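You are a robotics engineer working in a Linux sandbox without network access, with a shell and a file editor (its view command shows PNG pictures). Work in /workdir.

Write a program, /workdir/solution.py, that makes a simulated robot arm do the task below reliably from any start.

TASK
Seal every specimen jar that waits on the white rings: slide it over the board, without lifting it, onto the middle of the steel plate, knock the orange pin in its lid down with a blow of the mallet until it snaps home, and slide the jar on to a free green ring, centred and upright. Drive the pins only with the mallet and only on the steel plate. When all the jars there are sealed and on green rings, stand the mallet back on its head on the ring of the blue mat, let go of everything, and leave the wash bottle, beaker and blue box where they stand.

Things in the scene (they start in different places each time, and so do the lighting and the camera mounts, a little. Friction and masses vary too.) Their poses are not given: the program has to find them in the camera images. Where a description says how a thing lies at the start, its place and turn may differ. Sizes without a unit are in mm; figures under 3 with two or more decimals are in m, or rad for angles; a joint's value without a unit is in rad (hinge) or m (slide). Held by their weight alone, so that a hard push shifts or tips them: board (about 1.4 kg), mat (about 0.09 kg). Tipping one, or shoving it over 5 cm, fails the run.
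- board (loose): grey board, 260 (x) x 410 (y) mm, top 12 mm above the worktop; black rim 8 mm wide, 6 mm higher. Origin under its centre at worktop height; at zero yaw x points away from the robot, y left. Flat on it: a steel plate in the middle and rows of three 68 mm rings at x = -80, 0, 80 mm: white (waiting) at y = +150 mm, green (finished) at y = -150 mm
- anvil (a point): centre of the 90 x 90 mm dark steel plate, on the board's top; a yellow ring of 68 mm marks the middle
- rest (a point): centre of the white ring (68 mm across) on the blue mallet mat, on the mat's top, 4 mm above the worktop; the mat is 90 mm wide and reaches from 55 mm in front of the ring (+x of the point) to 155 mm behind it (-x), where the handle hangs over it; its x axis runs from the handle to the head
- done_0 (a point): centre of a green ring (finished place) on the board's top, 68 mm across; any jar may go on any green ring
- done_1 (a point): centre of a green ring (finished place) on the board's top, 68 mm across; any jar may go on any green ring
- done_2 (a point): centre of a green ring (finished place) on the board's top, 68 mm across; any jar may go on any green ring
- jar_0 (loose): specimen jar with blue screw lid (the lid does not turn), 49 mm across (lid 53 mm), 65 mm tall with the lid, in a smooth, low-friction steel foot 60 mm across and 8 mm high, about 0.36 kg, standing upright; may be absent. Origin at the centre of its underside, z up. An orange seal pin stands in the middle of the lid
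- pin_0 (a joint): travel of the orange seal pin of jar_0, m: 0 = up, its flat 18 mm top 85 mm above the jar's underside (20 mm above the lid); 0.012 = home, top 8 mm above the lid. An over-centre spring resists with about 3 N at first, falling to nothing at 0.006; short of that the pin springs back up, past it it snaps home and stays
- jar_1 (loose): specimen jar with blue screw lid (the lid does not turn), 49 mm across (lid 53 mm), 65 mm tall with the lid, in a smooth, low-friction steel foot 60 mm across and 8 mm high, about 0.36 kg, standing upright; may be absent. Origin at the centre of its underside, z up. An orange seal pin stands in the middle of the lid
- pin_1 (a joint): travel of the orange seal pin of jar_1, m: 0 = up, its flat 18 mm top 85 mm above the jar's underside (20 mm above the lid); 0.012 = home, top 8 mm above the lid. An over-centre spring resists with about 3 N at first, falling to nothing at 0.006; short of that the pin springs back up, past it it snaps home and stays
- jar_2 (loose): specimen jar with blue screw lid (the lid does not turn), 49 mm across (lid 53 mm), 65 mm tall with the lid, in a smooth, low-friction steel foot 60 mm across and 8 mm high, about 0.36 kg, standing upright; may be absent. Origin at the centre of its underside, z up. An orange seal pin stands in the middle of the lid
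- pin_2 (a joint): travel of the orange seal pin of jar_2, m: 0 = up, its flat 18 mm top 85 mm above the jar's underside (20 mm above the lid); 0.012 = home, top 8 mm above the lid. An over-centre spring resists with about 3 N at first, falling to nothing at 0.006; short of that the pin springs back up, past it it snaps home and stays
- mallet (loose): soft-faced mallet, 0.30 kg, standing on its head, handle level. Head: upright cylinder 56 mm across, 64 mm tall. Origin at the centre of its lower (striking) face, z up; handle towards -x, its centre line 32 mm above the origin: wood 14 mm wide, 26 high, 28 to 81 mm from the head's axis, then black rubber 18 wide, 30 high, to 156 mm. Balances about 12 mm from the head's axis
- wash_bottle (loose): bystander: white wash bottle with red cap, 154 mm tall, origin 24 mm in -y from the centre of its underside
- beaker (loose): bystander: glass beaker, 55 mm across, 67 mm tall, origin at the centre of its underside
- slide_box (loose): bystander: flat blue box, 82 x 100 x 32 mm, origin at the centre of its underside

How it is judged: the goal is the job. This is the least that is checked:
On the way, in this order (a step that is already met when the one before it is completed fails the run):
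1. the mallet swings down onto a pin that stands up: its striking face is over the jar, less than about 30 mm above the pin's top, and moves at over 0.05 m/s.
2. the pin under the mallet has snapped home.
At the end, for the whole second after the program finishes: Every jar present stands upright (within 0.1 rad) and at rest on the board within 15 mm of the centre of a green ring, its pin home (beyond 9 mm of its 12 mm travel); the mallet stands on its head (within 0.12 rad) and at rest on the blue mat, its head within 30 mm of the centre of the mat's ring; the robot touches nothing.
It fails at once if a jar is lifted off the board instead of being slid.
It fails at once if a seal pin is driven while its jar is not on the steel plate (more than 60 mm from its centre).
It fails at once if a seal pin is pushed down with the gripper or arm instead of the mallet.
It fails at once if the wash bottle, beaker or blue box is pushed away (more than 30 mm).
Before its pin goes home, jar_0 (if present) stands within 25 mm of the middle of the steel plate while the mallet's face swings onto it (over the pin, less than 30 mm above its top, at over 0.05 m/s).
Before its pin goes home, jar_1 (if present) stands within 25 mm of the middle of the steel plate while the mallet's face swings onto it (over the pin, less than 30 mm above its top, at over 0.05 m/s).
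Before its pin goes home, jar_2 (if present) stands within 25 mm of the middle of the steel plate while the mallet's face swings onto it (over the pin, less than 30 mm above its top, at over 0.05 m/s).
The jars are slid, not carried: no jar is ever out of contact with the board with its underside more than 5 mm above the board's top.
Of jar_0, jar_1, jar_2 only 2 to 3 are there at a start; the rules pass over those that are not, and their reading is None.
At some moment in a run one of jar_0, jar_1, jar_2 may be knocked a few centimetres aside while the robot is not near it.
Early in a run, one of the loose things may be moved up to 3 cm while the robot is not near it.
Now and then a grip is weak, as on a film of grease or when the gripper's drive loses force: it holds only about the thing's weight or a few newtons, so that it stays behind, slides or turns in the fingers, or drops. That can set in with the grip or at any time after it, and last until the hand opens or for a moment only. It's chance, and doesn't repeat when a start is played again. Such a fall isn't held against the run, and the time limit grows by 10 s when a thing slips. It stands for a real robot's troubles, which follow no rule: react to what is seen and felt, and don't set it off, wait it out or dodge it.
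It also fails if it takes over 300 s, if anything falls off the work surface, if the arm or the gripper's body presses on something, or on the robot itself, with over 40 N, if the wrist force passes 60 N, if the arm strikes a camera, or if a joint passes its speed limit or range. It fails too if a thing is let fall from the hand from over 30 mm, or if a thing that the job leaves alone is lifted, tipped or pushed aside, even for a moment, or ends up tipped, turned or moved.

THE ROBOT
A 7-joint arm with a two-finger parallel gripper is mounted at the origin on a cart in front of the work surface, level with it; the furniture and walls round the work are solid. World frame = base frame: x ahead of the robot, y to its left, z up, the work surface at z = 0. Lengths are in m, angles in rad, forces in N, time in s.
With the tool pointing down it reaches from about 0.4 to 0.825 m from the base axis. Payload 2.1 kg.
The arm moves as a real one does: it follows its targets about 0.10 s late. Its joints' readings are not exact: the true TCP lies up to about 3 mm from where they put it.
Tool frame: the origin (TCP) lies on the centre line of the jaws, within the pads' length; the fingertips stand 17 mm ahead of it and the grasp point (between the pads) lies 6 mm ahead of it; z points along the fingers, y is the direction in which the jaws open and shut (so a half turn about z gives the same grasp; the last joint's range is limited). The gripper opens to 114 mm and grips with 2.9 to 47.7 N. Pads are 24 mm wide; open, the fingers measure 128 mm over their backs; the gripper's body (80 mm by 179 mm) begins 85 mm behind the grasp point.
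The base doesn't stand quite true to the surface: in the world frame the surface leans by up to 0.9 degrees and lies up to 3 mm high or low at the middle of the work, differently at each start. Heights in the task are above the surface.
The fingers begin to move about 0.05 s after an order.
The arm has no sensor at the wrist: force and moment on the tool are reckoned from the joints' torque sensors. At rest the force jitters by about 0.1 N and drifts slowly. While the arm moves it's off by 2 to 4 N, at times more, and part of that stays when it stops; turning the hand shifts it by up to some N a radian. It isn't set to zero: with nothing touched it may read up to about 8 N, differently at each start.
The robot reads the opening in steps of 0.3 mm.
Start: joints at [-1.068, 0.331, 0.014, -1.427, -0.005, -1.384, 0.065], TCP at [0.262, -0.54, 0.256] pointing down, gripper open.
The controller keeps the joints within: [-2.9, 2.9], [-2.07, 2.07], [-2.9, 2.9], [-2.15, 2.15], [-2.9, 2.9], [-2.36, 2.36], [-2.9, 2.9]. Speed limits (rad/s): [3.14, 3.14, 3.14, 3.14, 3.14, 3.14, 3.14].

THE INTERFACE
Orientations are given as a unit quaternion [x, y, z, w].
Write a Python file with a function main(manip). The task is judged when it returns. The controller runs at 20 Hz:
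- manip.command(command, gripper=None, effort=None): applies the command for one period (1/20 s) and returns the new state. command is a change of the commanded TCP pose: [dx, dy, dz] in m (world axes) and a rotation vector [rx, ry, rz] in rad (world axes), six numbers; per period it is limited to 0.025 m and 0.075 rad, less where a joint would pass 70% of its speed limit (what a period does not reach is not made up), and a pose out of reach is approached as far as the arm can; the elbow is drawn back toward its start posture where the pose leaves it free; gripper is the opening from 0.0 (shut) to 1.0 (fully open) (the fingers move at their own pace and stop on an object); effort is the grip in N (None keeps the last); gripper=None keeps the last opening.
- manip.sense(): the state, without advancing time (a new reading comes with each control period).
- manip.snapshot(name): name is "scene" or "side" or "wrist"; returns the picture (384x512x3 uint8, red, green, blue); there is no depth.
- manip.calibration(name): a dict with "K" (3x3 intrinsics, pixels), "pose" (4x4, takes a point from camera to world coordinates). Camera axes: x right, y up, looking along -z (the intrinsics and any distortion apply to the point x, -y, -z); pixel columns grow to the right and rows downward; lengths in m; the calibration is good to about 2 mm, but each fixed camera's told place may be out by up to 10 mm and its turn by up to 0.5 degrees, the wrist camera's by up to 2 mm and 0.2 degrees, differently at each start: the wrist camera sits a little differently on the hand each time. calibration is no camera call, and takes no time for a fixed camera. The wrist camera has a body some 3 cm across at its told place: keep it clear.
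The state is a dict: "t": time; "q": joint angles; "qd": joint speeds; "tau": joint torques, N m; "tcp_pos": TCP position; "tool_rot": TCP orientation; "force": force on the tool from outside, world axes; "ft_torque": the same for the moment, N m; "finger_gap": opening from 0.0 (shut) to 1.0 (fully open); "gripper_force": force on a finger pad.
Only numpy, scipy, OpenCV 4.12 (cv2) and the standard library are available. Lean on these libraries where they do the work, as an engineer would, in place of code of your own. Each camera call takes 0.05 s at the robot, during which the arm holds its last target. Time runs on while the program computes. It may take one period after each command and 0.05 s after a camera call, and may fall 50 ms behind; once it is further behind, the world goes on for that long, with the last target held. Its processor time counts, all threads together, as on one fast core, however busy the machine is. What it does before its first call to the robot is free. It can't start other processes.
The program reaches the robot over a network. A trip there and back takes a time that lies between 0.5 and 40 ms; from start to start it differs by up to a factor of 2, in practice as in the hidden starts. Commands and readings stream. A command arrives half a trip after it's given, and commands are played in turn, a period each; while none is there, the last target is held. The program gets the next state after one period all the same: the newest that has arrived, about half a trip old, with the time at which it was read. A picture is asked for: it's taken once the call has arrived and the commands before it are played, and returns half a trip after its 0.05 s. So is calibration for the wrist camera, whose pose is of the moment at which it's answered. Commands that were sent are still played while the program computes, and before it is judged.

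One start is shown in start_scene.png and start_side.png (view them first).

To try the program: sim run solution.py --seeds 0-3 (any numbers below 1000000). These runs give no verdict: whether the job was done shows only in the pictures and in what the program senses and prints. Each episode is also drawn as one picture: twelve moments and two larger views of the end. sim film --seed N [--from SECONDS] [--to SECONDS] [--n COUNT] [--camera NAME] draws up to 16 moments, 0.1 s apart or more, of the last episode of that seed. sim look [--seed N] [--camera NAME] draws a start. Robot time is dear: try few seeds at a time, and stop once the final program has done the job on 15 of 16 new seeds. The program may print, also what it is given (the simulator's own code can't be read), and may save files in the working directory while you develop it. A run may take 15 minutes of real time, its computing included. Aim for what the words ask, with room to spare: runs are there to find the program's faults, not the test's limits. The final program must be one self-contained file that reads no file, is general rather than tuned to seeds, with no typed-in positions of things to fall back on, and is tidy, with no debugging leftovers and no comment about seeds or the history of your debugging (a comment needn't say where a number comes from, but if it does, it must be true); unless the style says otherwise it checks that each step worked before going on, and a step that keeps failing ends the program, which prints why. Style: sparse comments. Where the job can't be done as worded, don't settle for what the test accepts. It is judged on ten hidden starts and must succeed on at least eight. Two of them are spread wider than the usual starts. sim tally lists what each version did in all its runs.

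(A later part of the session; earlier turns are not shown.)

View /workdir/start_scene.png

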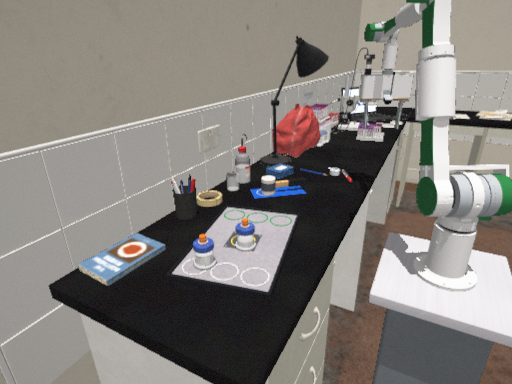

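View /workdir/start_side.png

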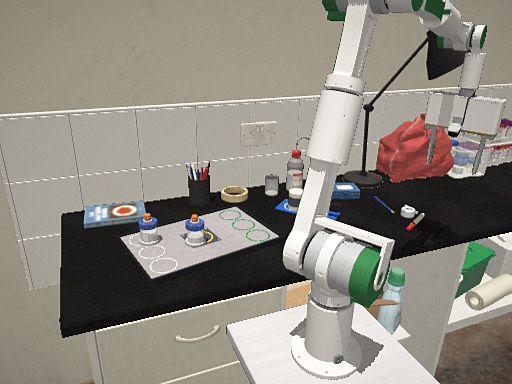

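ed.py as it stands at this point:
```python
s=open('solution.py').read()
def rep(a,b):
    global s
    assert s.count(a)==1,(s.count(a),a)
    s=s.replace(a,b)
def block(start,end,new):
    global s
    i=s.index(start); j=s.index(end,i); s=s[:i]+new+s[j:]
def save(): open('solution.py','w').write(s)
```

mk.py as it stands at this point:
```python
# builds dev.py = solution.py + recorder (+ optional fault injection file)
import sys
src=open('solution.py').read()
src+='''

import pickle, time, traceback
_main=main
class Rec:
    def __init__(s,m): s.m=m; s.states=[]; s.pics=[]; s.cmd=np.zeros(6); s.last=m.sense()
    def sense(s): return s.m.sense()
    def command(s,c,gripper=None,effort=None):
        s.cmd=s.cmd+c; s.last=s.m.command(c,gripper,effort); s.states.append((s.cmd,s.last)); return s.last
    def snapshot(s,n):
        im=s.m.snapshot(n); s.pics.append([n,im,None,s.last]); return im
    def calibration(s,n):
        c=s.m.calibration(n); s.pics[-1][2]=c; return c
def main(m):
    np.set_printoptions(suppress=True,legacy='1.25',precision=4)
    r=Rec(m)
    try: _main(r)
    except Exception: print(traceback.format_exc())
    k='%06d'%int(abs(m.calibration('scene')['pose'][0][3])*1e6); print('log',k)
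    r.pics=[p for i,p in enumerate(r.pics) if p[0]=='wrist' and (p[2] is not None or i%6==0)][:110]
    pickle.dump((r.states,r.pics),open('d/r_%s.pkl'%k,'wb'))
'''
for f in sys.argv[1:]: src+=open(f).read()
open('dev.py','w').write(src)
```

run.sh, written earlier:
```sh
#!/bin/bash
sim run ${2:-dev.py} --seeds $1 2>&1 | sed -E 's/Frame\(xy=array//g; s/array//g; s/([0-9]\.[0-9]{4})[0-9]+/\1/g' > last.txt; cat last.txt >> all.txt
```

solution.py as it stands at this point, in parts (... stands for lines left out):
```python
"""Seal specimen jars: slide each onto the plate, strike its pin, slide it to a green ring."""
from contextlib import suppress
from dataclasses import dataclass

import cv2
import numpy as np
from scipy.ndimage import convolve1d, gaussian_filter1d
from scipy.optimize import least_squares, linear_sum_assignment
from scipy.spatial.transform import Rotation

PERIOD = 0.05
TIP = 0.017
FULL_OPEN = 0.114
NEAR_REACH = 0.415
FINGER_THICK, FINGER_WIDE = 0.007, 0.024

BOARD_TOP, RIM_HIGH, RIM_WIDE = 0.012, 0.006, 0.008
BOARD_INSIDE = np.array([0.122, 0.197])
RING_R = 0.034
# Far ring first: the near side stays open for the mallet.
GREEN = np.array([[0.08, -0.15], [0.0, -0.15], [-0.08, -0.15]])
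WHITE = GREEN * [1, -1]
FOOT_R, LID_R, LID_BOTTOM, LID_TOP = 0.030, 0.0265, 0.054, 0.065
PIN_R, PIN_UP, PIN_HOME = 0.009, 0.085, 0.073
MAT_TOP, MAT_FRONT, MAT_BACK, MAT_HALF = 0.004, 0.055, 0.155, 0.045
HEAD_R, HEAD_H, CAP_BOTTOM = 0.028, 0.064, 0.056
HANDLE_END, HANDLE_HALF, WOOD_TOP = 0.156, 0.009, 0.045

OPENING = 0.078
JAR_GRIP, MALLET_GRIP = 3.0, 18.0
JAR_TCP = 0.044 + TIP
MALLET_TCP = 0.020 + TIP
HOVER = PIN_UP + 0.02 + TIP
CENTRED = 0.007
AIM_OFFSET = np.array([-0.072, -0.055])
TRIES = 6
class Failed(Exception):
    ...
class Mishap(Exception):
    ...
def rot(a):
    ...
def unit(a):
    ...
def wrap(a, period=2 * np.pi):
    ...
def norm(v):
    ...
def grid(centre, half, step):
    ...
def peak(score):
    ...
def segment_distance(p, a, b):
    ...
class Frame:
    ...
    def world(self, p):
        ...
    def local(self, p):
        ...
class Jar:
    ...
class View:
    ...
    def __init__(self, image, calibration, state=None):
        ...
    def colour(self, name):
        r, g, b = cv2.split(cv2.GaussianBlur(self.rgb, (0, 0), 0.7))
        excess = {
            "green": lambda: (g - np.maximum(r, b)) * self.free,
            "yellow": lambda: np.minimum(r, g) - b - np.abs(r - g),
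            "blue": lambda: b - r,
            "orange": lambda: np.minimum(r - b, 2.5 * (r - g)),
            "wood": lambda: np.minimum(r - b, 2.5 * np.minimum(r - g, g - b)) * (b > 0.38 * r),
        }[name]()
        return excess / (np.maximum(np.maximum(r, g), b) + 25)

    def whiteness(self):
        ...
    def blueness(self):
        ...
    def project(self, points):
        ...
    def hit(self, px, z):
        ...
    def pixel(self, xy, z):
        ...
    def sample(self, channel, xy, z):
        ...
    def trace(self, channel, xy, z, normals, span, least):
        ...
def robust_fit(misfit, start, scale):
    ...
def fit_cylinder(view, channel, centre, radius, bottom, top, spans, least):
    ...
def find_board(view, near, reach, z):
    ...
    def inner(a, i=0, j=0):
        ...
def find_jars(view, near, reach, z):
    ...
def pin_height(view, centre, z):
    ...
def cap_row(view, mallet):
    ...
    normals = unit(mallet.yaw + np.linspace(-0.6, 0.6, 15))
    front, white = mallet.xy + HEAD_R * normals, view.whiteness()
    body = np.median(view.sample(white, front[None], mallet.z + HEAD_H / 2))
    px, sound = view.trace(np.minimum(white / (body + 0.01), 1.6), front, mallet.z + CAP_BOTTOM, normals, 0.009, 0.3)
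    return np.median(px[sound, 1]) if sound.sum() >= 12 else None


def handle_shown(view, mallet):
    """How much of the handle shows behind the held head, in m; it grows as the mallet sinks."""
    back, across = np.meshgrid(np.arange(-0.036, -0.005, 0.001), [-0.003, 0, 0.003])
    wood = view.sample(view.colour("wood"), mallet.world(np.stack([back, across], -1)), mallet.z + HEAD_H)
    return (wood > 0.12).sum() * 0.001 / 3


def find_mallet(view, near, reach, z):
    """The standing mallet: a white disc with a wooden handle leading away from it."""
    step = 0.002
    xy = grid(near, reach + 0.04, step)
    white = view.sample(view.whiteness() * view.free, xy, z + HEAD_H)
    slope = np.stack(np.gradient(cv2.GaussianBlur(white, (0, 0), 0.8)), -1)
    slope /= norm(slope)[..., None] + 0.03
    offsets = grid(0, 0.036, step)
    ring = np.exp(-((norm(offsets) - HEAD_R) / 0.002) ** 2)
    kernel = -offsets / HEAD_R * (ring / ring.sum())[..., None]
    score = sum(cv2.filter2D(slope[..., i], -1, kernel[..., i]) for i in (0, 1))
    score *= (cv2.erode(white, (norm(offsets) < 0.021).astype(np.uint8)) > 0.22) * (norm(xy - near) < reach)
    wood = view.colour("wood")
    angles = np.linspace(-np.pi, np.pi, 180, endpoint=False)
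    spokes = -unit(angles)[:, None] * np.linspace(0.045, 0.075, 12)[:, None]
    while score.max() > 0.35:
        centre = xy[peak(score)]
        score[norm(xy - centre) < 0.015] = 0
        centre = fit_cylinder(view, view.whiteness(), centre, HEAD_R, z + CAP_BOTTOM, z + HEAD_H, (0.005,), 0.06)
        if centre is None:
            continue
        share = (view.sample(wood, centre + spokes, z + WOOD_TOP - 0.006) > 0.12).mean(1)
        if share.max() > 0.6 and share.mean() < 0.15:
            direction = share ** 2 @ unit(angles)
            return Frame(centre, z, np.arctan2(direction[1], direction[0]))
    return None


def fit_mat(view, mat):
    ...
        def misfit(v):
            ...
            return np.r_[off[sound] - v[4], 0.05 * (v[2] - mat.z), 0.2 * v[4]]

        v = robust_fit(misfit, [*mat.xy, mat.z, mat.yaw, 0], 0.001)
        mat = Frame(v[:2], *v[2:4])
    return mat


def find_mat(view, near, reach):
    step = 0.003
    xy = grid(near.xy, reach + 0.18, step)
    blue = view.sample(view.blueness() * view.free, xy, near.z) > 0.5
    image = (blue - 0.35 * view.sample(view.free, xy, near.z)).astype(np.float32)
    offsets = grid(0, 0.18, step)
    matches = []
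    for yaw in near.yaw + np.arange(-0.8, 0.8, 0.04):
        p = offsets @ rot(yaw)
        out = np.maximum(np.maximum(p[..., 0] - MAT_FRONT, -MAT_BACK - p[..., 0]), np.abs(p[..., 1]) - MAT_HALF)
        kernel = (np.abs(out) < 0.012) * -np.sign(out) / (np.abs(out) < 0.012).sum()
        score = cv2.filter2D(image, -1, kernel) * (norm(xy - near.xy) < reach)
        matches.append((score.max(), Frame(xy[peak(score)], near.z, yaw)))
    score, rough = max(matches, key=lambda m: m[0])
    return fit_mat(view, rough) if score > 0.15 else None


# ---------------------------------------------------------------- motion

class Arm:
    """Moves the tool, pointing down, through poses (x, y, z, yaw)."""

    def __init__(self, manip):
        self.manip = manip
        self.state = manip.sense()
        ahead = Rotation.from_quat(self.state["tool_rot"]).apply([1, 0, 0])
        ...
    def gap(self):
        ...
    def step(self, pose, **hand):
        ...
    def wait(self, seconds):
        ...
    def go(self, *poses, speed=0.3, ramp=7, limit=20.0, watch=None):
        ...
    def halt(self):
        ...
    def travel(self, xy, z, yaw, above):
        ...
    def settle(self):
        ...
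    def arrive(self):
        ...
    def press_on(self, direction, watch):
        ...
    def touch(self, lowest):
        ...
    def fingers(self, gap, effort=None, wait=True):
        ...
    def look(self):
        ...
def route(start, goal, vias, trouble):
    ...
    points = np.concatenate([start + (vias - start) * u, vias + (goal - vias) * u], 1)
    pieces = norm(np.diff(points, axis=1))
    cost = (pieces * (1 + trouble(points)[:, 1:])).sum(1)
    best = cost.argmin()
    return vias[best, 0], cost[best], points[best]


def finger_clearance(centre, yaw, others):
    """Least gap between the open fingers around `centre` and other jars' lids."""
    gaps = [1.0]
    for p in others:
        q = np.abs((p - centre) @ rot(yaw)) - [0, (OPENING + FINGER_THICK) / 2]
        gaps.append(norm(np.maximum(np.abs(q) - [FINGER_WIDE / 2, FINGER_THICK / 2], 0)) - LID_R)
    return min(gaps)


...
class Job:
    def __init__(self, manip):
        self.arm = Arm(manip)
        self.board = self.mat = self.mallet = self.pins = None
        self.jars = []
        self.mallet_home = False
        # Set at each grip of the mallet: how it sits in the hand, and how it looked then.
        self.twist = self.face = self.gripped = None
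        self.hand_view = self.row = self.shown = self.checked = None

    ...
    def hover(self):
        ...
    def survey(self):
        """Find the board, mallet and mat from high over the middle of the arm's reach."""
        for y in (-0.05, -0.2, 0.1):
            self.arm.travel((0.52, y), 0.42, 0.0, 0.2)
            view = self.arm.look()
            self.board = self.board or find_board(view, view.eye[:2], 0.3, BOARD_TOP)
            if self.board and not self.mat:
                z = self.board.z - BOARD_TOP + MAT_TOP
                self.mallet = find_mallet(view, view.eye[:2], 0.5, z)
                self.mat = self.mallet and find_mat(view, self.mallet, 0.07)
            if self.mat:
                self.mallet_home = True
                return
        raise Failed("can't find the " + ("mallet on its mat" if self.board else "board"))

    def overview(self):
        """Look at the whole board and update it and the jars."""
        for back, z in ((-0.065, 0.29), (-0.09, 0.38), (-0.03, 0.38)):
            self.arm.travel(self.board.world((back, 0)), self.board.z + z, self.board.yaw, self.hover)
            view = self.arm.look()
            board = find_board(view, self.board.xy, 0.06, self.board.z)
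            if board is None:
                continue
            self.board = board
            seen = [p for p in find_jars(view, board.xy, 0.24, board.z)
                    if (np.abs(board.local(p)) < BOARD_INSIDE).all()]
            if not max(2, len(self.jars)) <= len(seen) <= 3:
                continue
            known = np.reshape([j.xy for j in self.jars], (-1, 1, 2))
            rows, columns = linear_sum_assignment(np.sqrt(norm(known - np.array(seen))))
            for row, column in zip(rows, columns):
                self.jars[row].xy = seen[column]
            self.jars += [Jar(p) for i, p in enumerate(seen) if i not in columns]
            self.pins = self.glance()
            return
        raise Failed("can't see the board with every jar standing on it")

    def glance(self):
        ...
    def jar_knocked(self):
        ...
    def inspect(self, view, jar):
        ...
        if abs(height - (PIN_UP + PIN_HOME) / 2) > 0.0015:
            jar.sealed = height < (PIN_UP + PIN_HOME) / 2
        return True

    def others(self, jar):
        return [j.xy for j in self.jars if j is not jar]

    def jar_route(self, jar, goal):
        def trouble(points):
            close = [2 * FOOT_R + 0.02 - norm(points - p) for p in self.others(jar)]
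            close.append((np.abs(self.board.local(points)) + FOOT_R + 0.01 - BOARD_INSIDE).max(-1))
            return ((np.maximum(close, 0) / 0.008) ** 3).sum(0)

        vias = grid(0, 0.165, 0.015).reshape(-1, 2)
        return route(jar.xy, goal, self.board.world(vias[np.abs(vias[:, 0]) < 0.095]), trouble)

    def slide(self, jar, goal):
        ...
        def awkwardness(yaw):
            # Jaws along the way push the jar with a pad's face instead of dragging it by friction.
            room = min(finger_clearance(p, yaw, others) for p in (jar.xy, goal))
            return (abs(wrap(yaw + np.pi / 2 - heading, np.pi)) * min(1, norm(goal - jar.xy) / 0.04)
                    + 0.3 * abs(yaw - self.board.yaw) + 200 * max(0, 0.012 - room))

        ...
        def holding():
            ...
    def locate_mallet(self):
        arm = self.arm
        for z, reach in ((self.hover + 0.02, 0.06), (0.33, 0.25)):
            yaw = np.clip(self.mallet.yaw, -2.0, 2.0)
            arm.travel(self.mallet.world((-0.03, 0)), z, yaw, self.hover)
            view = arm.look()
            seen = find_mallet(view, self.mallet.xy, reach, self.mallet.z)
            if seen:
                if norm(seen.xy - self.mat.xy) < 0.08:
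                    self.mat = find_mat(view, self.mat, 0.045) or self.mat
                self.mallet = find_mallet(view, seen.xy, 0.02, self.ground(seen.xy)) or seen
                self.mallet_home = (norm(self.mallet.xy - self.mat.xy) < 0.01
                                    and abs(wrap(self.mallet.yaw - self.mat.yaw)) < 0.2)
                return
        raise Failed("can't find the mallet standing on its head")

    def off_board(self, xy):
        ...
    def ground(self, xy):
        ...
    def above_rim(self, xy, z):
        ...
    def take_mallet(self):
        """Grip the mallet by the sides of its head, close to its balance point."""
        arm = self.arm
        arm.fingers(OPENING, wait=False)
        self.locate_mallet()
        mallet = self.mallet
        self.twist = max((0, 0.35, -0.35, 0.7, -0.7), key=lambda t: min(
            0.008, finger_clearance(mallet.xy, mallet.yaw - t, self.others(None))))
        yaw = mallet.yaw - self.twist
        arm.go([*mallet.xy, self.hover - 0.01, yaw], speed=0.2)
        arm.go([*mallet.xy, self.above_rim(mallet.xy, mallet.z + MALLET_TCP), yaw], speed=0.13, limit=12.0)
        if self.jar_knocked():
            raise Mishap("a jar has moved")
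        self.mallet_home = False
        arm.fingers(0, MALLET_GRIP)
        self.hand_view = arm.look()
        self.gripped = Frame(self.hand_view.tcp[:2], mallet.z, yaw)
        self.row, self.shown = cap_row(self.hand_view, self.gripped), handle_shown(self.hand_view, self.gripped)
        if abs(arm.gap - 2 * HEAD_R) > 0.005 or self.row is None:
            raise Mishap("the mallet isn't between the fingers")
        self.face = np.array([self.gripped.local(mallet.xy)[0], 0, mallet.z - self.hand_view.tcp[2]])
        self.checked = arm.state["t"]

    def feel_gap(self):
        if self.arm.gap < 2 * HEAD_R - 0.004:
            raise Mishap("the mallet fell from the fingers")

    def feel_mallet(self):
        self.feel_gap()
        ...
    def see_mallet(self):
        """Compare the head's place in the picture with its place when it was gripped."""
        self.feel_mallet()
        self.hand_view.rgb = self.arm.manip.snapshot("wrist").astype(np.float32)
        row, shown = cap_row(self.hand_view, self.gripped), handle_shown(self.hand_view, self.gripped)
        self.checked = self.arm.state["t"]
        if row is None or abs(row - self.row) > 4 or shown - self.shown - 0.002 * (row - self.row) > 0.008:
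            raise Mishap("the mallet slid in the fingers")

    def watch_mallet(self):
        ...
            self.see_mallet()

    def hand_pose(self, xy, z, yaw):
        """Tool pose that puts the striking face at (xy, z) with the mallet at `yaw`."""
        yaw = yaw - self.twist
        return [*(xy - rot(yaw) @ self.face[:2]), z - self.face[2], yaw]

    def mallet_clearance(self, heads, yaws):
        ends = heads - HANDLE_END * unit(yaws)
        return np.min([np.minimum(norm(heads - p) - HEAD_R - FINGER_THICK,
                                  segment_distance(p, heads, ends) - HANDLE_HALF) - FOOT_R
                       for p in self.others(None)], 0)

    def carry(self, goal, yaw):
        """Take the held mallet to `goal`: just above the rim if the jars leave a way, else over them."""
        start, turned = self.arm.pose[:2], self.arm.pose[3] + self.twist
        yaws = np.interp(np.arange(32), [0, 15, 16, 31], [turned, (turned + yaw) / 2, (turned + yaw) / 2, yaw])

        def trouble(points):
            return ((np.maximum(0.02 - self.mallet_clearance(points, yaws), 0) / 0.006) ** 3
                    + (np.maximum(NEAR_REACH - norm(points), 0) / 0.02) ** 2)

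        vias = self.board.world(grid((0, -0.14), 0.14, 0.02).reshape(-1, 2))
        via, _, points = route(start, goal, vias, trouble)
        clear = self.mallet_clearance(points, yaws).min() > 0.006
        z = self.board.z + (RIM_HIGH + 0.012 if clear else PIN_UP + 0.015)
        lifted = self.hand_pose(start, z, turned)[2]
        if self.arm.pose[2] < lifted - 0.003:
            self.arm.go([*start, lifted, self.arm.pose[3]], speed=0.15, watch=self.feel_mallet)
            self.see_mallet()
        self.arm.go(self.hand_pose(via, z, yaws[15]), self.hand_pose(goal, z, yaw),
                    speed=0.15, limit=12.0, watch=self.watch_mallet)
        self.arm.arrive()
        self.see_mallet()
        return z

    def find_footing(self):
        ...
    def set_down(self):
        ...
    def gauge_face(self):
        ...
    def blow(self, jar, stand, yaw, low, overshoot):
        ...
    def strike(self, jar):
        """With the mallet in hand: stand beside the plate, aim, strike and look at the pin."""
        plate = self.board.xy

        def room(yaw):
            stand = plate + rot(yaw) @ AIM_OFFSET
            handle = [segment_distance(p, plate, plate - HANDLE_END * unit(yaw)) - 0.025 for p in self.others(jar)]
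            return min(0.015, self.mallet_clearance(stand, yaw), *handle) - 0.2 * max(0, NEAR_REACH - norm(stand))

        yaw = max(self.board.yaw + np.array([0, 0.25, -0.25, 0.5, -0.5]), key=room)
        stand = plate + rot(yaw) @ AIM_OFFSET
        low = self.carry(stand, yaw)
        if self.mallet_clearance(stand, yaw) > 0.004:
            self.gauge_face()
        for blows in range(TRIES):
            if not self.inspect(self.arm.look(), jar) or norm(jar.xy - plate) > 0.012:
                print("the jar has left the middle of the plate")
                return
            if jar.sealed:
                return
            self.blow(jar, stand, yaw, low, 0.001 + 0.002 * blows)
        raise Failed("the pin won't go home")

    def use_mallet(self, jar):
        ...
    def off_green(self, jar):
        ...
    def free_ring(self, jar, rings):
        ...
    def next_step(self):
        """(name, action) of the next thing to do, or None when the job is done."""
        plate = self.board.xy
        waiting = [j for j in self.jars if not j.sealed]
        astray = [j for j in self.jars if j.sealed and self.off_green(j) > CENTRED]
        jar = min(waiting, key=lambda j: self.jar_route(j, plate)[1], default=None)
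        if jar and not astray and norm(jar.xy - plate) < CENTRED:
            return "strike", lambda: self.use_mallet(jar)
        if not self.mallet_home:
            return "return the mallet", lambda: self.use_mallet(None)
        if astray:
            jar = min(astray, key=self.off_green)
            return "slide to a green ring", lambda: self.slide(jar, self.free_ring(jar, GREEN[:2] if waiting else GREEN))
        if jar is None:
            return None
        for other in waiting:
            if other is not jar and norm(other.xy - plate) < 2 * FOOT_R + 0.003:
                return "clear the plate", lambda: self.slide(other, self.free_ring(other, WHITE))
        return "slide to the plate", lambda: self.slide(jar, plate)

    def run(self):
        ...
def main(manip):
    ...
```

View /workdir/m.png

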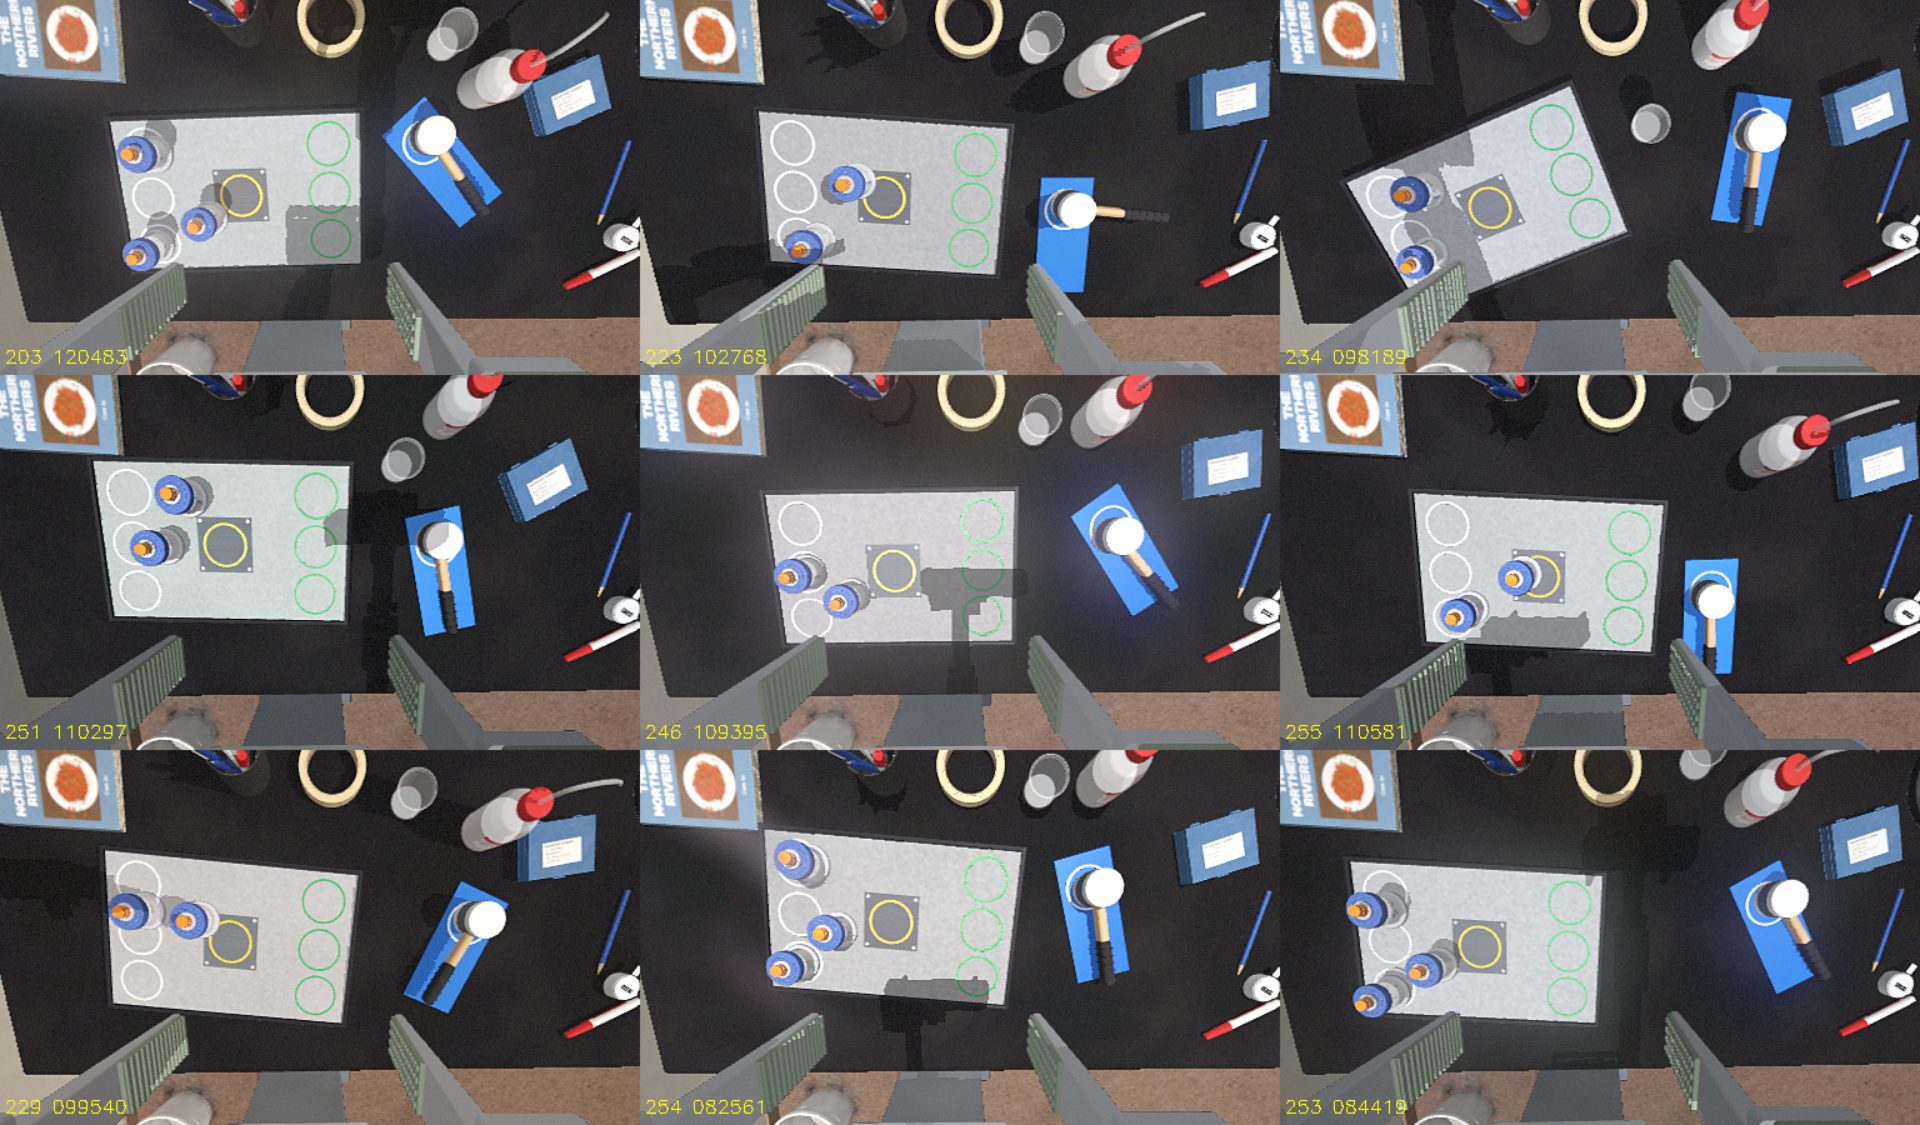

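```bash
cd /workdir; cp solution.py v1.py; python3 - <<'E'
from ed import *
rep('''            "wood": lambda''','''            "red": lambda: r - np.maximum(g, b) - np.abs(g - b),
            "wood": lambda''')
rep("def find_mat(view, near, reach):","def find_mat(view, near, reach, turn):")
rep("np.arange(-0.8, 0.8, 0.04)","np.arange(-turn, turn, 0.05)")
rep("        score = cv2.filter2D(image, -1, kernel) * (norm(xy - near.xy) < reach)\n        matches.append((score.max(), Frame(xy[peak(score)], near.z, yaw)))",
    "        score = cv2.filter2D(image, -1, kernel) - penalty\n        matches.append((score.max(), Frame(xy[peak(score)], near.z, wrap(yaw))))")
rep("    offsets = grid(0, 0.18, step)\n","    offsets, penalty = grid(0, 0.18, step), 0.6 * norm(xy - near.xy) + (norm(xy - near.xy) > reach)\n")
rep("find_mat(view, self.mallet, 0.07)","find_mat(view, self.mallet, 0.07, np.pi)")
rep("find_mat(view, self.mat, 0.045)","find_mat(view, self.mat, 0.045, 0.5)")
rep('''

# ---------------------------------------------------------------- motion''','''

def find_front_edge(view, z):
    """x of the worktop's front edge, beyond which the brown floor shows."""
    floor = cv2.erode(((view.colour("wood") > 0.08) * view.free).astype(np.uint8), np.ones((7, 7)))
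    x = view.hit(np.argwhere(floor)[:, ::-1], z)[:, 0]
    x = x[x < NEAR_REACH]
    return x.max() + 0.008 if len(x) else 0.0


def find_bottles(view, z):
    """Axes of whatever looks like the wash bottle's red cap."""
    xy = grid(view.eye[:2], 0.45, 0.002)
    red = view.sample(view.colour("red"), xy, z + BOTTLE_CAP) > 0.3
    core = cv2.erode(red.astype(np.uint8), (norm(grid(0, 0.01, 0.002)) < 0.009).astype(np.uint8))
    count, labels = cv2.connectedComponents(core)
    return [xy[labels == i].mean(0) for i in range(1, count)]


def find_clutter(views, xy, z, open_ground):
    """Cells of `open_ground` that some view covers and none shows as bare black worktop."""
    covered, bare = np.zeros((2, *open_ground.shape), bool)
    for view in views:
        seen = open_ground & (view.sample(view.free, xy, z) > 0.99)
        grey = view.sample(cv2.GaussianBlur(view.rgb[..., 1], (0, 0), 1.5), xy, z)
        covered |= seen
        bare |= seen & (grey < 1.5 * np.median(grey[seen]) + 22)
    return cv2.morphologyEx((covered & ~bare).astype(np.uint8), cv2.MORPH_OPEN, np.ones((2, 2))) > 0


# ---------------------------------------------------------------- motion''')
rep("HANDLE_END, HANDLE_HALF","BOTTLE_CAP = 0.12\nHANDLE_END, HANDLE_HALF")
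save()
E
cat > t8.py <<'E'
from solution import *
import pickle,glob,time
np.set_printoptions(suppress=True,legacy='1.25',precision=3)
ims=[]
for f in sorted(glob.glob('d/r_*.pkl')):
    S,P=pickle.load(open(f,'rb')); v=View(*P[0][1:]); t=time.time()
    b=find_board(v,v.eye[:2],.3,.012); z=b.z-.012; m=find_mallet(v,v.eye[:2],.5,z+.004); mat=find_mat(v,m,.07,np.pi); e=find_front_edge(v,z); B=find_bottles(v,z)
    print(f,round(time.time()-t,2),mat.xy,round(mat.yaw,2),round(m.yaw,2),round(e,3),[m.local(p) for p in B])
    views=[v]
    if len(P)>8:
        views=[View(*P[3][1:]),View(*P[4][1:])]; print('   ',B,find_bottles(views[0],z),find_bottles(views[1],z))
    xy=grid((0.55,-0.25),.35,.005)
    q=mat.local(xy); og=(xy[...,0]>e+.01)&((np.abs(b.local(xy))-BOARD_INSIDE).max(-1)>.02)&~((q[...,0]<.065)&(q[...,0]>-.165)&(abs(q[...,1])<.055))
    c=find_clutter(views,xy,z,og)
    o=np.dstack([views[-1].sample(views[-1].rgb[...,i],xy,z) for i in (2,1,0)]).astype(np.uint8); o[c]=(0,0,255); o[~og]//=2
    o=cv2.resize(np.ascontiguousarray(o[::-1,::-1]),None,fx=2.2,fy=2.2,interpolation=0); cv2.putText(o,f[4:10],(3,14),0,.5,(0,255,255))
    for p in B: cv2.circle(o,tuple(((np.array([0.55,-.25])-p)[::-1]/.005*2.2+155).astype(int)),12,(0,255,0))
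    ims.append(o)
while len(ims)%6: ims.append(ims[0]*0)
cv2.imwrite('m.png',np.vstack([np.hstack(ims[i:i+6]) for i in range(0,len(ims),6)]))
E
python3 t8.py
```

View /workdir/m.png

```text
d/r_082561.pkl 0.49 [ 0.614 -0.279] 0.26 0.15 0.29 []
d/r_084419.pkl 0.48 [ 0.585 -0.352] 0.5 0.56 0.292 [array([ 0.15 , -0.043])]
d/r_095793.pkl 0.49 [ 0.538 -0.346] -0.14 -0.24 0.422 [array([0.179, 0.072])]
    [array([ 0.717, -0.322])] [] []
d/r_098189.pkl 0.46 [ 0.624 -0.327] -0.13 -0.04 0.295 [array([0.129, 0.068])]
d/r_098309.pkl 0.51 [ 0.517 -0.304] 0.42 0.4 0.289 [array([ 0.19 , -0.124])]
    [array([ 0.749, -0.342])] [] []
d/r_099540.pkl 0.48 [ 0.553 -0.321] -0.42 -0.56 0.421 [array([0.132, 0.06 ])]
d/r_099934.pkl 0.48 [ 0.464 -0.393] 0.06 -1.45 0.291 [array([-0.032,  0.297])]
d/r_102768.pkl 0.48 [ 0.494 -0.247] -0.01 1.48 0.29 [array([-0.   , -0.207])]
d/r_102885.pkl 0.47 [ 0.536 -0.349] 0.28 0.26 0.293 [array([0.183, 0.026])]
    [array([ 0.701, -0.271])] [] []
d/r_104802.pkl 0.48 [ 0.561 -0.338] 0.14 0.17 0.288 [array([ 0.167, -0.024])]
    [array([ 0.741, -0.32 ])] [] []
d/r_105751.pkl 0.46 [ 0.465 -0.392] 0.01 0.14 0.422 [array([0.293, 0.038])]
    [array([ 0.756, -0.308])] [] []
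d/r_109395.pkl 0.46 [ 0.59  -0.319] 0.62 0.72 0.289 [array([ 0.154, -0.083])]
d/r_110297.pkl 0.45 [ 0.56  -0.267] 0.22 0.19 0.293 [array([ 0.181, -0.045])]
d/r_110581.pkl 0.44 [ 0.486 -0.254] 0.02 0.02 0.421 [array([ 0.227, -0.089])]
d/r_120483.pkl 0.47 [ 0.606 -0.24 ] 0.75 0.65 0.393 [array([ 0.01 , -0.116])]
d/r_121305.pkl 0.48 [ 0.459 -0.248] 0.5 0.49 0.288 [array([ 0.215, -0.196])]
    [array([ 0.731, -0.326])] [] []
d/r_129837.pkl 0.46 [ 0.583 -0.345] -0.02 -0.06 0.423 [array([0.14 , 0.062]), array([0.14 , 0.046])]
    [array([ 0.74 , -0.277]), array([ 0.739, -0.293])] [] []
```

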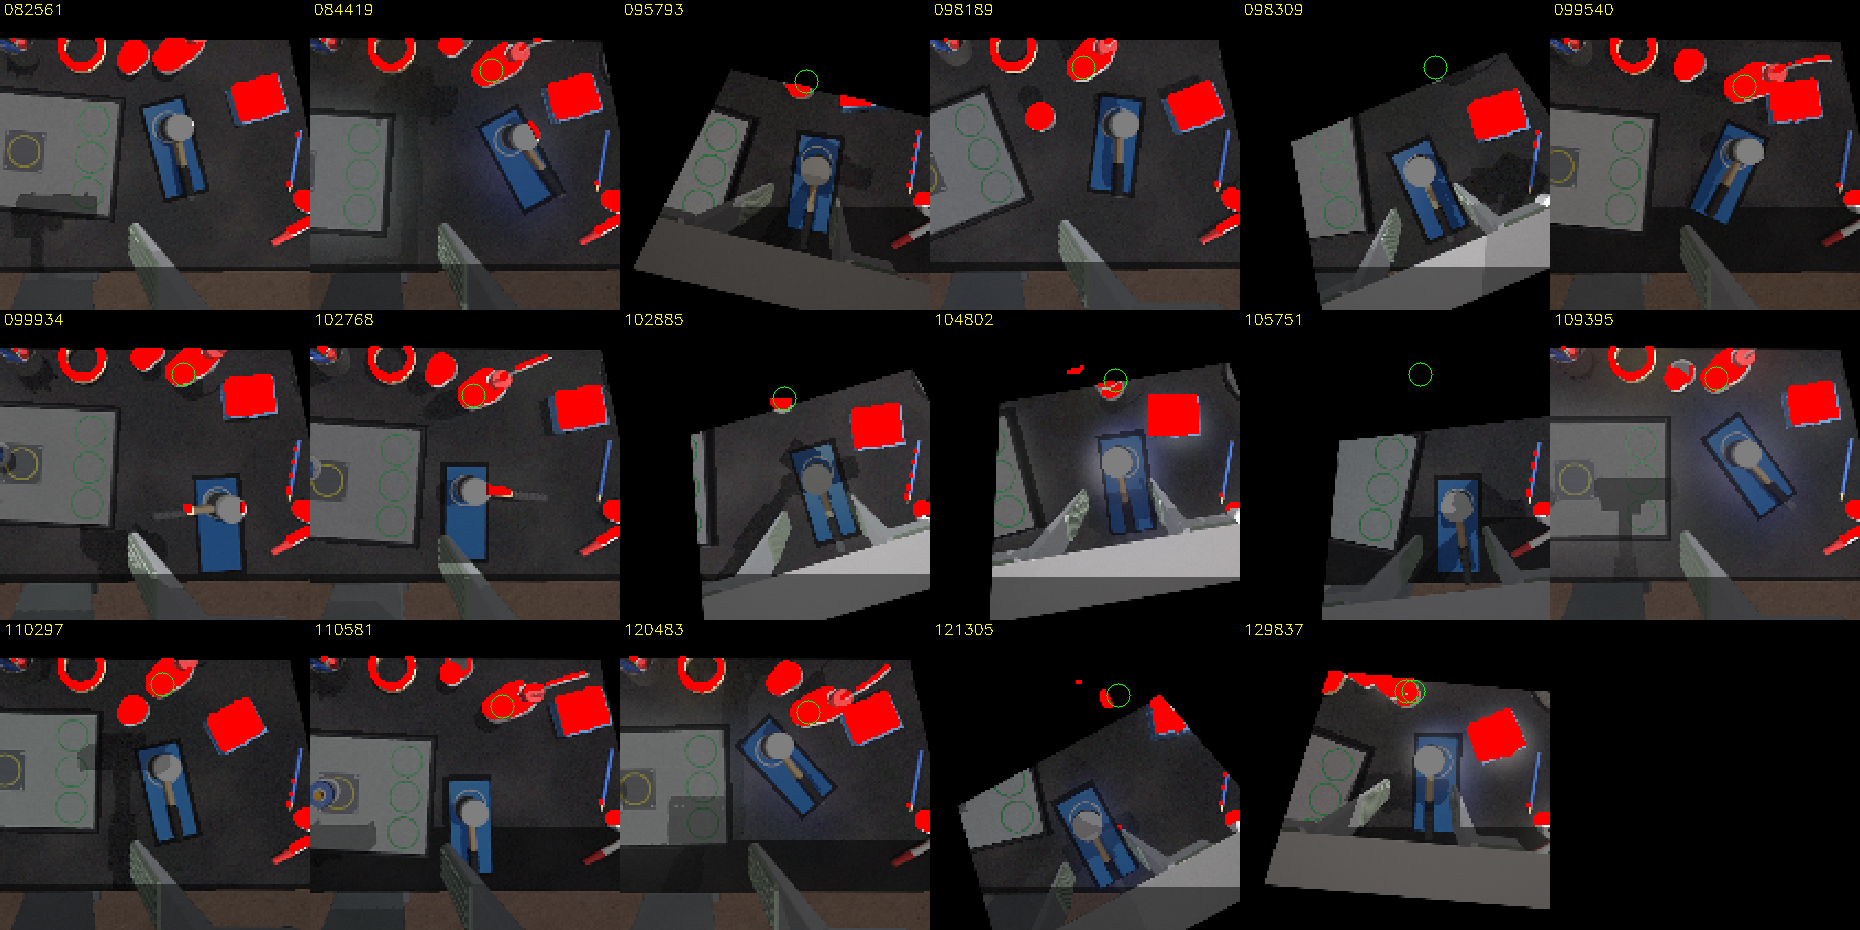

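```bash
cd /workdir; python3 - <<'E'
from ed import *
rep('view.colour("wood") > 0.08) * view.free','view.colour("wood") > 0.2) * view.free')
rep("import convolve1d, gaussian_filter1d","import convolve1d, distance_transform_edt, gaussian_filter1d")
rep("FINGER_THICK, FINGER_WIDE = 0.007, 0.024\n","FINGER_THICK, FINGER_WIDE = 0.007, 0.024\nBODY_HALF = np.array([0.04, 0.09])\n")
rep("BOTTLE_CAP = 0.12\n","")
rep("\nOPENING = ","BOTTLE_CAP = 0.12\n# The wash bottle at the height of the gripper's body: (offset from its axis, radius) of shoulder and spout.\nBOTTLE = [((0, 0), 0.028), ((0, -0.04), 0.012), ((0, -0.075), 0.012)]\n\nOPENING = ")
block("def handle_shown","def find_mallet",'''def handle_shown(view, mallet):
    """How much of the handle shows behind the held head, in m; it grows as the mallet sinks."""
    back, across = np.meshgrid(np.arange(-0.05, -0.02, 0.001), [-0.003, 0, 0.003])
    wood = view.sample(view.colour("wood"), mallet.world(np.stack([back, across], -1)), mallet.z + WOOD_TOP)
    return (wood > 0.12).sum() * 0.001 / 3


''')
block("def finger_clearance","# -------------------------------------------------------------",'''def box_distance(p, centre, yaw, half, beside=0.0):
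    """Distance from p to boxes of half size `half` that lie `beside` either side of the tool's axis."""
    along, across = ((p - centre) * unit(yaw)).sum(-1), ((p - centre) * unit(yaw + np.pi / 2)).sum(-1)
    out = np.stack([np.abs(along), np.abs(np.abs(across) - beside)], -1) - half
    return norm(np.maximum(out, 0)) + np.minimum(out.max(-1), 0)


def finger_clearance(centre, yaw, others):
    """Least gap between the open fingers around `centre` and other jars' lids."""
    half = np.array([FINGER_WIDE, FINGER_THICK]) / 2
    return box_distance(np.array(others), centre, yaw, half, (OPENING + FINGER_THICK) / 2).min() - LID_R


class Clutter:
    """Distances to whatever stands on the worktop besides the board, the mat and the mallet."""
    STEP = 0.005

    def __init__(self, views, board, mat, mallet, front_edge):
        xy = grid((board.xy + mat.xy) / 2, 0.4, self.STEP)
        open_ground = ((xy[..., 0] > front_edge + 0.015)
                       & (box_distance(xy, board.xy, board.yaw, BOARD_INSIDE) > RIM_WIDE + 0.012)
                       & (segment_distance(xy, mallet.xy, mallet.world((-HANDLE_END - 0.02, 0))) > 0.025)
                       & (norm(xy - mallet.xy) > HEAD_R + 0.015))
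        middle, half = mat.world(((MAT_FRONT - MAT_BACK) / 2, 0)), ((MAT_FRONT + MAT_BACK) / 2, MAT_HALF)
        open_ground &= box_distance(xy, middle, mat.yaw, half) > 0.01
        taken = find_clutter(views, xy, board.z - BOARD_TOP, open_ground)
        self.corner = xy[0, 0]
        self.room = distance_transform_edt(~taken) * self.STEP if taken.any() else np.ones(taken.shape)

    def distance(self, xy):
        cell = np.clip(np.round((xy - self.corner) / self.STEP).astype(int), 0, len(self.room) - 1)
        return self.room[cell[..., 0], cell[..., 1]] - self.STEP


''')
rep('''        self.board = self.mat = self.mallet = self.pins = None
        self.jars = []
''','''        self.board = self.mat = self.mallet = self.front_edge = None
        self.board_view = self.pins = self.clutter = None
        self.jars, self.bottles = [], []
''')
rep('''            if self.mat:
                self.mallet_home = True
''','''            if self.mat:
                self.mallet_home = True
                self.front_edge = find_front_edge(view, self.board.z - BOARD_TOP)
                self.bottles = find_bottles(view, self.board.z - BOARD_TOP)
''')
rep("            self.pins = self.glance()\n","            self.board_view, self.pins = view, self.glance()\n")
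rep('''    def jar_route(''','''    def body_clearance(self, centres, yaws):
        """Least gap between the gripper's body and the wash bottle."""
        gaps = [box_distance(axis + offset, centres, yaws, BODY_HALF) - radius
                for axis in self.bottles for offset, radius in BOTTLE]
        return np.min(gaps, 0) if gaps else 1.0

    def jar_route(''')
rep('''            return (abs(wrap(yaw + np.pi / 2 - heading, np.pi)) * min(1, norm(goal - jar.xy) / 0.04)
                    + 0.3 * abs(yaw - self.board.yaw) + 200 * max(0, 0.012 - room))''','''            body = min(self.body_clearance(p, yaw) for p in (jar.xy, goal))
            return (abs(wrap(yaw + np.pi / 2 - heading, np.pi)) * min(1, norm(goal - jar.xy) / 0.04)
                    + 0.3 * abs(yaw - self.board.yaw) + 200 * max(0, 0.012 - room) + 50 * max(0, 0.01 - body))''')
block("        for z, reach in ((self.hover + 0.02","            view = arm.look()\n            seen = find_mallet",'''        for z, reach in ((self.hover + 0.06, 0.06), (0.35, 0.25)):
            arm.travel(self.mallet.xy - 0.025 * unit(self.board.yaw), z, self.board.yaw, self.hover)
''')
rep('''< 0.2)
                return
''','''< 0.2)
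                self.clutter = Clutter((self.board_view, view), self.board, self.mat, self.mallet, self.front_edge)
                self.bottles += [p for p in find_bottles(view, self.board.z - BOARD_TOP)
                                 if all(norm(p - q) > 0.01 for q in self.bottles)]
                return
''')
block("        self.twist = max((0, 0.35","        arm.go([*mallet.xy, self.hover - 0.01",'''        bearing = np.arctan2(mallet.xy[1], mallet.xy[0])
        turned = bearing + wrap(mallet.yaw - bearing)

        def ease(twist):
            yaw = turned - twist
            tips = mallet.xy + np.outer([-1, 1], unit(yaw + np.pi / 2)) * (OPENING + FINGER_THICK) / 2
            fingers = min(finger_clearance(mallet.xy, yaw, self.others(None)),
                          self.clutter.distance(tips).min() - FINGER_WIDE / 2)
            body = min(self.body_clearance(mallet.xy, yaw), self.body_clearance(self.mat.xy, self.mat.yaw - twist))
            return min(0, fingers - 0.008, body - 0.025) - 0.003 * abs(twist) - (abs(yaw - bearing) > WRIST_TURN)

        self.twist = max((0, 0.35, -0.35, 0.7, -0.7), key=ease)
        yaw = turned - self.twist
''')
rep("NEAR_REACH = 0.415\n","NEAR_REACH, WRIST_TURN = 0.415, 2.5\n")
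rep("        self.row, self.shown = cap_row(self.hand_view, self.gripped), handle_shown(self.hand_view, self.gripped)\n","        self.row, self.shown = self.seat()\n")
rep("        row, shown = cap_row(self.hand_view, self.gripped), handle_shown(self.hand_view, self.gripped)\n","        row, shown = self.seat()\n")
rep('''    def feel_gap(''','''    def seat(self):
        handle = replace(self.gripped, yaw=self.gripped.yaw + self.twist)
        return cap_row(self.hand_view, self.gripped), handle_shown(self.hand_view, handle)

    def feel_gap(''')
rep("import dataclass","import dataclass, replace")
block("    def mallet_clearance","    def carry",'''    def mallet_clearance(self, heads, yaws):
        """Least gap between the held mallet, with the fingers, and the jars or the clutter."""
        ends = heads - HANDLE_END * unit(yaws)
        gaps = [norm(heads - p) - FOOT_R - HEAD_R - FINGER_THICK for p in self.others(None)]
        gaps += [segment_distance(p, heads, ends) - FOOT_R - HANDLE_HALF for p in self.others(None)]
        gaps += [self.clutter.distance(heads) - HEAD_R - FINGER_THICK - 0.005]
        gaps += [self.clutter.distance(heads + u * (ends - heads)) - 2 * HANDLE_HALF for u in (0.4, 0.6, 0.8, 1)]
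        return np.min(gaps, 0)

''')
rep("just above the rim if the jars leave a way, else over them","just above the rim if there is a way, else over the jars")
block("            return ((np.maximum(0.02 - self.mallet_clearance","        via, _, points",'''            inward = np.maximum(NEAR_REACH - norm(points), self.front_edge + 0.07 - points[..., 0])
            return ((np.maximum(0.025 - self.mallet_clearance(points, yaws), 0) / 0.007) ** 3
                    + (np.maximum(0.025 - self.body_clearance(points, yaws - self.twist), 0) / 0.005) ** 3
                    + (np.maximum(inward, 0) / 0.02) ** 2)

        vias = self.board.world(grid((-0.02, -0.2), 0.2, 0.02).reshape(-1, 2))
''')
rep('''            stand = plate + rot(yaw) @ AIM_OFFSET
            handle''','''            stand = plate + rot(yaw - self.twist) @ AIM_OFFSET
            handle''')
rep('''        yaw = max(self.board.yaw + np.array([0, 0.25, -0.25, 0.5, -0.5]), key=room)
        stand = plate + rot(yaw) @ AIM_OFFSET''','''        yaw = max(self.board.yaw + self.twist + np.array([0, 0.25, -0.25, 0.5, -0.5]), key=room)
        stand = plate + rot(yaw - self.twist) @ AIM_OFFSET''')
rep('''            return "slide to a green ring", lambda: self.slide(jar, self.free_ring(jar, GREEN[:2] if waiting else GREEN))''','''            rings = GREEN[:2] if waiting else GREEN
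            return "slide to a green ring", lambda: self.slide(jar, self.free_ring(jar, rings))''')
save()
E
python3 t8.py | grep pkl | cut -c1-70
cat > i.py <<'E'

_see=Job.see_mallet; _dev=[0,0]
def see(self):
    try: _see(self)
    finally:
        r,h=self.seat()
        if r is not None:
            _dev[0]=max(_dev[0],abs(r-self.row)); _dev[1]=max(_dev[1],h-self.shown-.002*(r-self.row))
Job.see_mallet=see
_carry=Job.carry
def carry(self,goal,yaw):
    global route
    r0=route; got=[]
    def r(*a): got.append(r0(*a)); return got[-1]
    route=r; t=self.arm.pose[3]+self.twist; z=None
    try: z=_carry(self,goal,yaw); return z
    finally:
        route=r0; p=got[0][2]; ys=np.linspace(t,yaw,32)
        print('   carry twist',self.twist,'via',self.board.local(got[0][0]).round(2),'z',z and round(z,3),'clear %.3f clutter %.3f body %.3f'%(self.mallet_clearance(p,ys).min(),self.clutter.distance(p).min()-.035,np.min(self.body_clearance(p,ys-self.twist))),'dev %.1f %.4f shown %.4f'%(*_dev,self.shown)); _dev[:]=0,0
Job.carry=carry
E
cp i.py trace.py; python3 mk.py trace.py; ./run.sh 102,203,223,234; cat last.txt
```

```text
d/r_082561.pkl 0.5 [ 0.614 -0.279] 0.26 0.15 0.287 []
d/r_084419.pkl 0.46 [ 0.585 -0.352] 0.5 0.56 0.286 [array([ 0.15 , -0.
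d/r_095793.pkl 0.47 [ 0.538 -0.346] -0.14 -0.24 0.0 [array([0.179, 0.0
d/r_098189.pkl 0.44 [ 0.624 -0.327] -0.13 -0.04 0.29 [array([0.129, 0.
d/r_098309.pkl 0.44 [ 0.517 -0.304] 0.42 0.4 0.286 [array([ 0.19 , -0.
d/r_099540.pkl 0.45 [ 0.553 -0.321] -0.42 -0.56 0.285 [array([0.132, 0
d/r_099934.pkl 0.47 [ 0.464 -0.393] 0.06 -1.45 0.288 [array([-0.032,  
d/r_102768.pkl 0.47 [ 0.494 -0.247] -0.01 1.48 0.288 [array([-0.   , -
d/r_102885.pkl 0.45 [ 0.536 -0.349] 0.28 0.26 0.291 [array([0.183, 0.0
d/r_104802.pkl 0.45 [ 0.561 -0.338] 0.14 0.17 0.274 [array([ 0.167, -0
d/r_105751.pkl 0.45 [ 0.465 -0.392] 0.01 0.14 0.422 [array([0.293, 0.0
d/r_109395.pkl 0.45 [ 0.59  -0.319] 0.62 0.72 0.288 [array([ 0.154, -0
d/r_110297.pkl 0.45 [ 0.56  -0.267] 0.22 0.19 0.291 [array([ 0.181, -0
d/r_110581.pkl 0.43 [ 0.486 -0.254] 0.02 0.02 0.421 [array([ 0.227, -0
d/r_120483.pkl 0.46 [ 0.606 -0.24 ] 0.75 0.65 0.286 [array([ 0.01 , -0
d/r_121305.pkl 0.5 [ 0.459 -0.248] 0.5 0.49 0.0 [array([ 0.215, -0.196
d/r_129837.pkl 0.45 [ 0.583 -0.345] -0.02 -0.06 0.285 [array([0.14 , 0
seed 102: ran (137.27 s, 1.95 s of it while the program computed)
  peaks (forces smoothed over 0.04 s; joint_speed as a share of its limit): {'wrist_N': 11.59, 'joint_speed': 0.31}
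  printed:
      4.4 s: slide to the plate
     10.7 s: strike
     16.2 s: a jar has moved
     19.2 s: strike
       carry twist 0 via [-0.07 -0.25] z 0.027 clear 0.024 clutter 0.126 body 0.164 dev 1.2 0.0024 shown 0.0000
       carry twist 0 via [-0.07 -0.25] z 0.027 clear 0.023 clutter 0.121 body 0.217 dev 0.4 0.0007 shown 0.0000
     45.6 s: slide to a green ring
     53.7 s: slide to the plate
     61.2 s: strike
       carry twist 0 via [-0.07 -0.25] z 0.029 clear 0.024 clutter 0.116 body 0.216 dev 0.8 0.0016 shown 0.0000
       carry twist 0 via [-0.07 -0.25] z 0.029 clear 0.024 clutter 0.121 body 0.217 dev 0.8 0.0017 shown 0.0000
     86.5 s: slide to a green ring
     93.9 s: slide to the plate
    102.4 s: strike
       carry twist 0 via [-0.1  -0.18] z 0.029 clear 0.024 clutter 0.118 body 0.230 dev 0.3 0.0006 shown 0.0000
       carry twist 0 via [-0.1  -0.18] z 0.029 clear 0.025 clutter 0.123 body 0.230 dev 0.3 0.0002 shown 0.0000
    127.9 s: slide to a green ring
    done: 3 jars sealed, all within 4 mm of a green ring's centre; mallet 1 mm from its ring's centre
    log 099934
seed 203: ran (120.47 s, 1.75 s of it while the program computed)
  peaks (forces smoothed over 0.04 s; joint_speed as a share of its limit): {'wrist_N': 14.0, 'joint_speed': 0.32}
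  printed:
      4.5 s: slide to the plate
     11.3 s: strike
       carry twist 0.7 via [-0.06 -0.08] z 0.031 clear 0.025 clutter 0.041 body 0.013 dev 1.4 0.0000 shown 0.0150
       carry twist 0.7 via [ 0.04 -0.28] z 0.031 clear 0.024 clutter 0.048 body 0.016 dev 1.5 0.0000 shown 0.0150
     33.7 s: slide to a green ring
     42.0 s: slide to the plate
     49.7 s: strike
       carry twist 0.7 via [-0.08 -0.08] z 0.031 clear 0.024 clutter 0.048 body 0.010 dev 0.6 0.0012 shown 0.0150
       carry twist 0.7 via [ 0.04 -0.3 ] z 0.031 clear 0.023 clutter 0.048 body 0.010 dev 0.6 0.0013 shown 0.0150
     72.2 s: slide to a green ring
     79.7 s: slide to the plate
     87.6 s: strike
       carry twist 0.7 via [-0.12 -0.18] z 0.031 clear 0.024 clutter 0.048 body 0.010 dev 0.8 0.0016 shown 0.0150
       carry twist 0.7 via [-0.1 -0.2] z 0.031 clear 0.020 clutter 0.048 body 0.010 dev 0.8 0.0019 shown 0.0150
    111.1 s: slide to a green ring
    done: 3 jars sealed, all within 5 mm of a green ring's centre; mallet 0 mm from its ring's centre
    log 120483
seed 223: ran (82.28 s, 1.32 s of it while the program computed)
  peaks (forces smoothed over 0.04 s; joint_speed as a share of its limit): {'wrist_N': 12.85, 'joint_speed': 0.38}
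  printed:
      4.5 s: slide to the plate
     11.2 s: strike
       carry twist 0 via [-0.04 -0.16] z 0.029 clear 0.024 clutter 0.145 body 0.090 dev 0.3 0.0020 shown 0.0033
       carry twist 0 via [-0.04 -0.18] z 0.029 clear 0.023 clutter 0.155 body 0.149 dev 0.9 0.0000 shown 0.0033
     34.8 s: slide to a green ring
     43.0 s: slide to the plate
     51.1 s: strike
       carry twist 0 via [-0.04 -0.18] z 0.028 clear 0.025 clutter 0.219 body 0.150 dev 0.3 0.0004 shown 0.0030
       carry twist 0 via [-0.04 -0.18] z 0.028 clear 0.024 clutter 0.219 body 0.149 dev 0.2 0.0003 shown 0.0030
     73.3 s: slide to a green ring
    done: 2 jars sealed, all within 3 mm of a green ring's centre; mallet 0 mm from its ring's centre
    log 102768
seed 234: ran (93.17 s, 1.37 s of it while the program computed)
  peaks (forces smoothed over 0.04 s; joint_speed as a share of its limit): {'wrist_N': 15.29, 'joint_speed': 0.39}
  printed:
      4.6 s: slide to the plate
     11.9 s: strike
       carry twist 0 via [-0.04 -0.08] z 0.033 clear 0.011 clutter 0.016 body 0.064 dev 0.9 0.0018 shown 0.0000
       carry twist 0 via [-0.04 -0.12] z 0.033 clear 0.010 clutter 0.015 body 0.049 dev 1.6 0.0033 shown 0.0000
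     38.6 s: slide to a green ring
     40.2 s: the jar isn't as it was last seen
     41.9 s: slide to a green ring
     49.8 s: slide to the plate
     57.3 s: strike
       carry twist 0 via [-0.04 -0.1 ] z 0.033 clear 0.009 clutter 0.014 body 0.051 dev 0.8 0.0017 shown 0.0000
       carry twist 0 via [-0.04 -0.1 ] z 0.033 clear 0.009 clutter 0.014 body 0.050 dev 0.7 0.0014 shown 0.0000
     83.9 s: slide to a green ring
    done: 2 jars sealed, all within 1 mm of a green ring's centre; mallet 3 mm from its ring's centre
    log 098189
seed 102 drawn, picture: /workdir/pics/film_48_102.png
seed 203 drawn, picture: /workdir/pics/film_48_203.png
seed 223 drawn, picture: /workdir/pics/film_48_223.png
seed 234 drawn, picture: /workdir/pics/film_48_234.png
4 run
```

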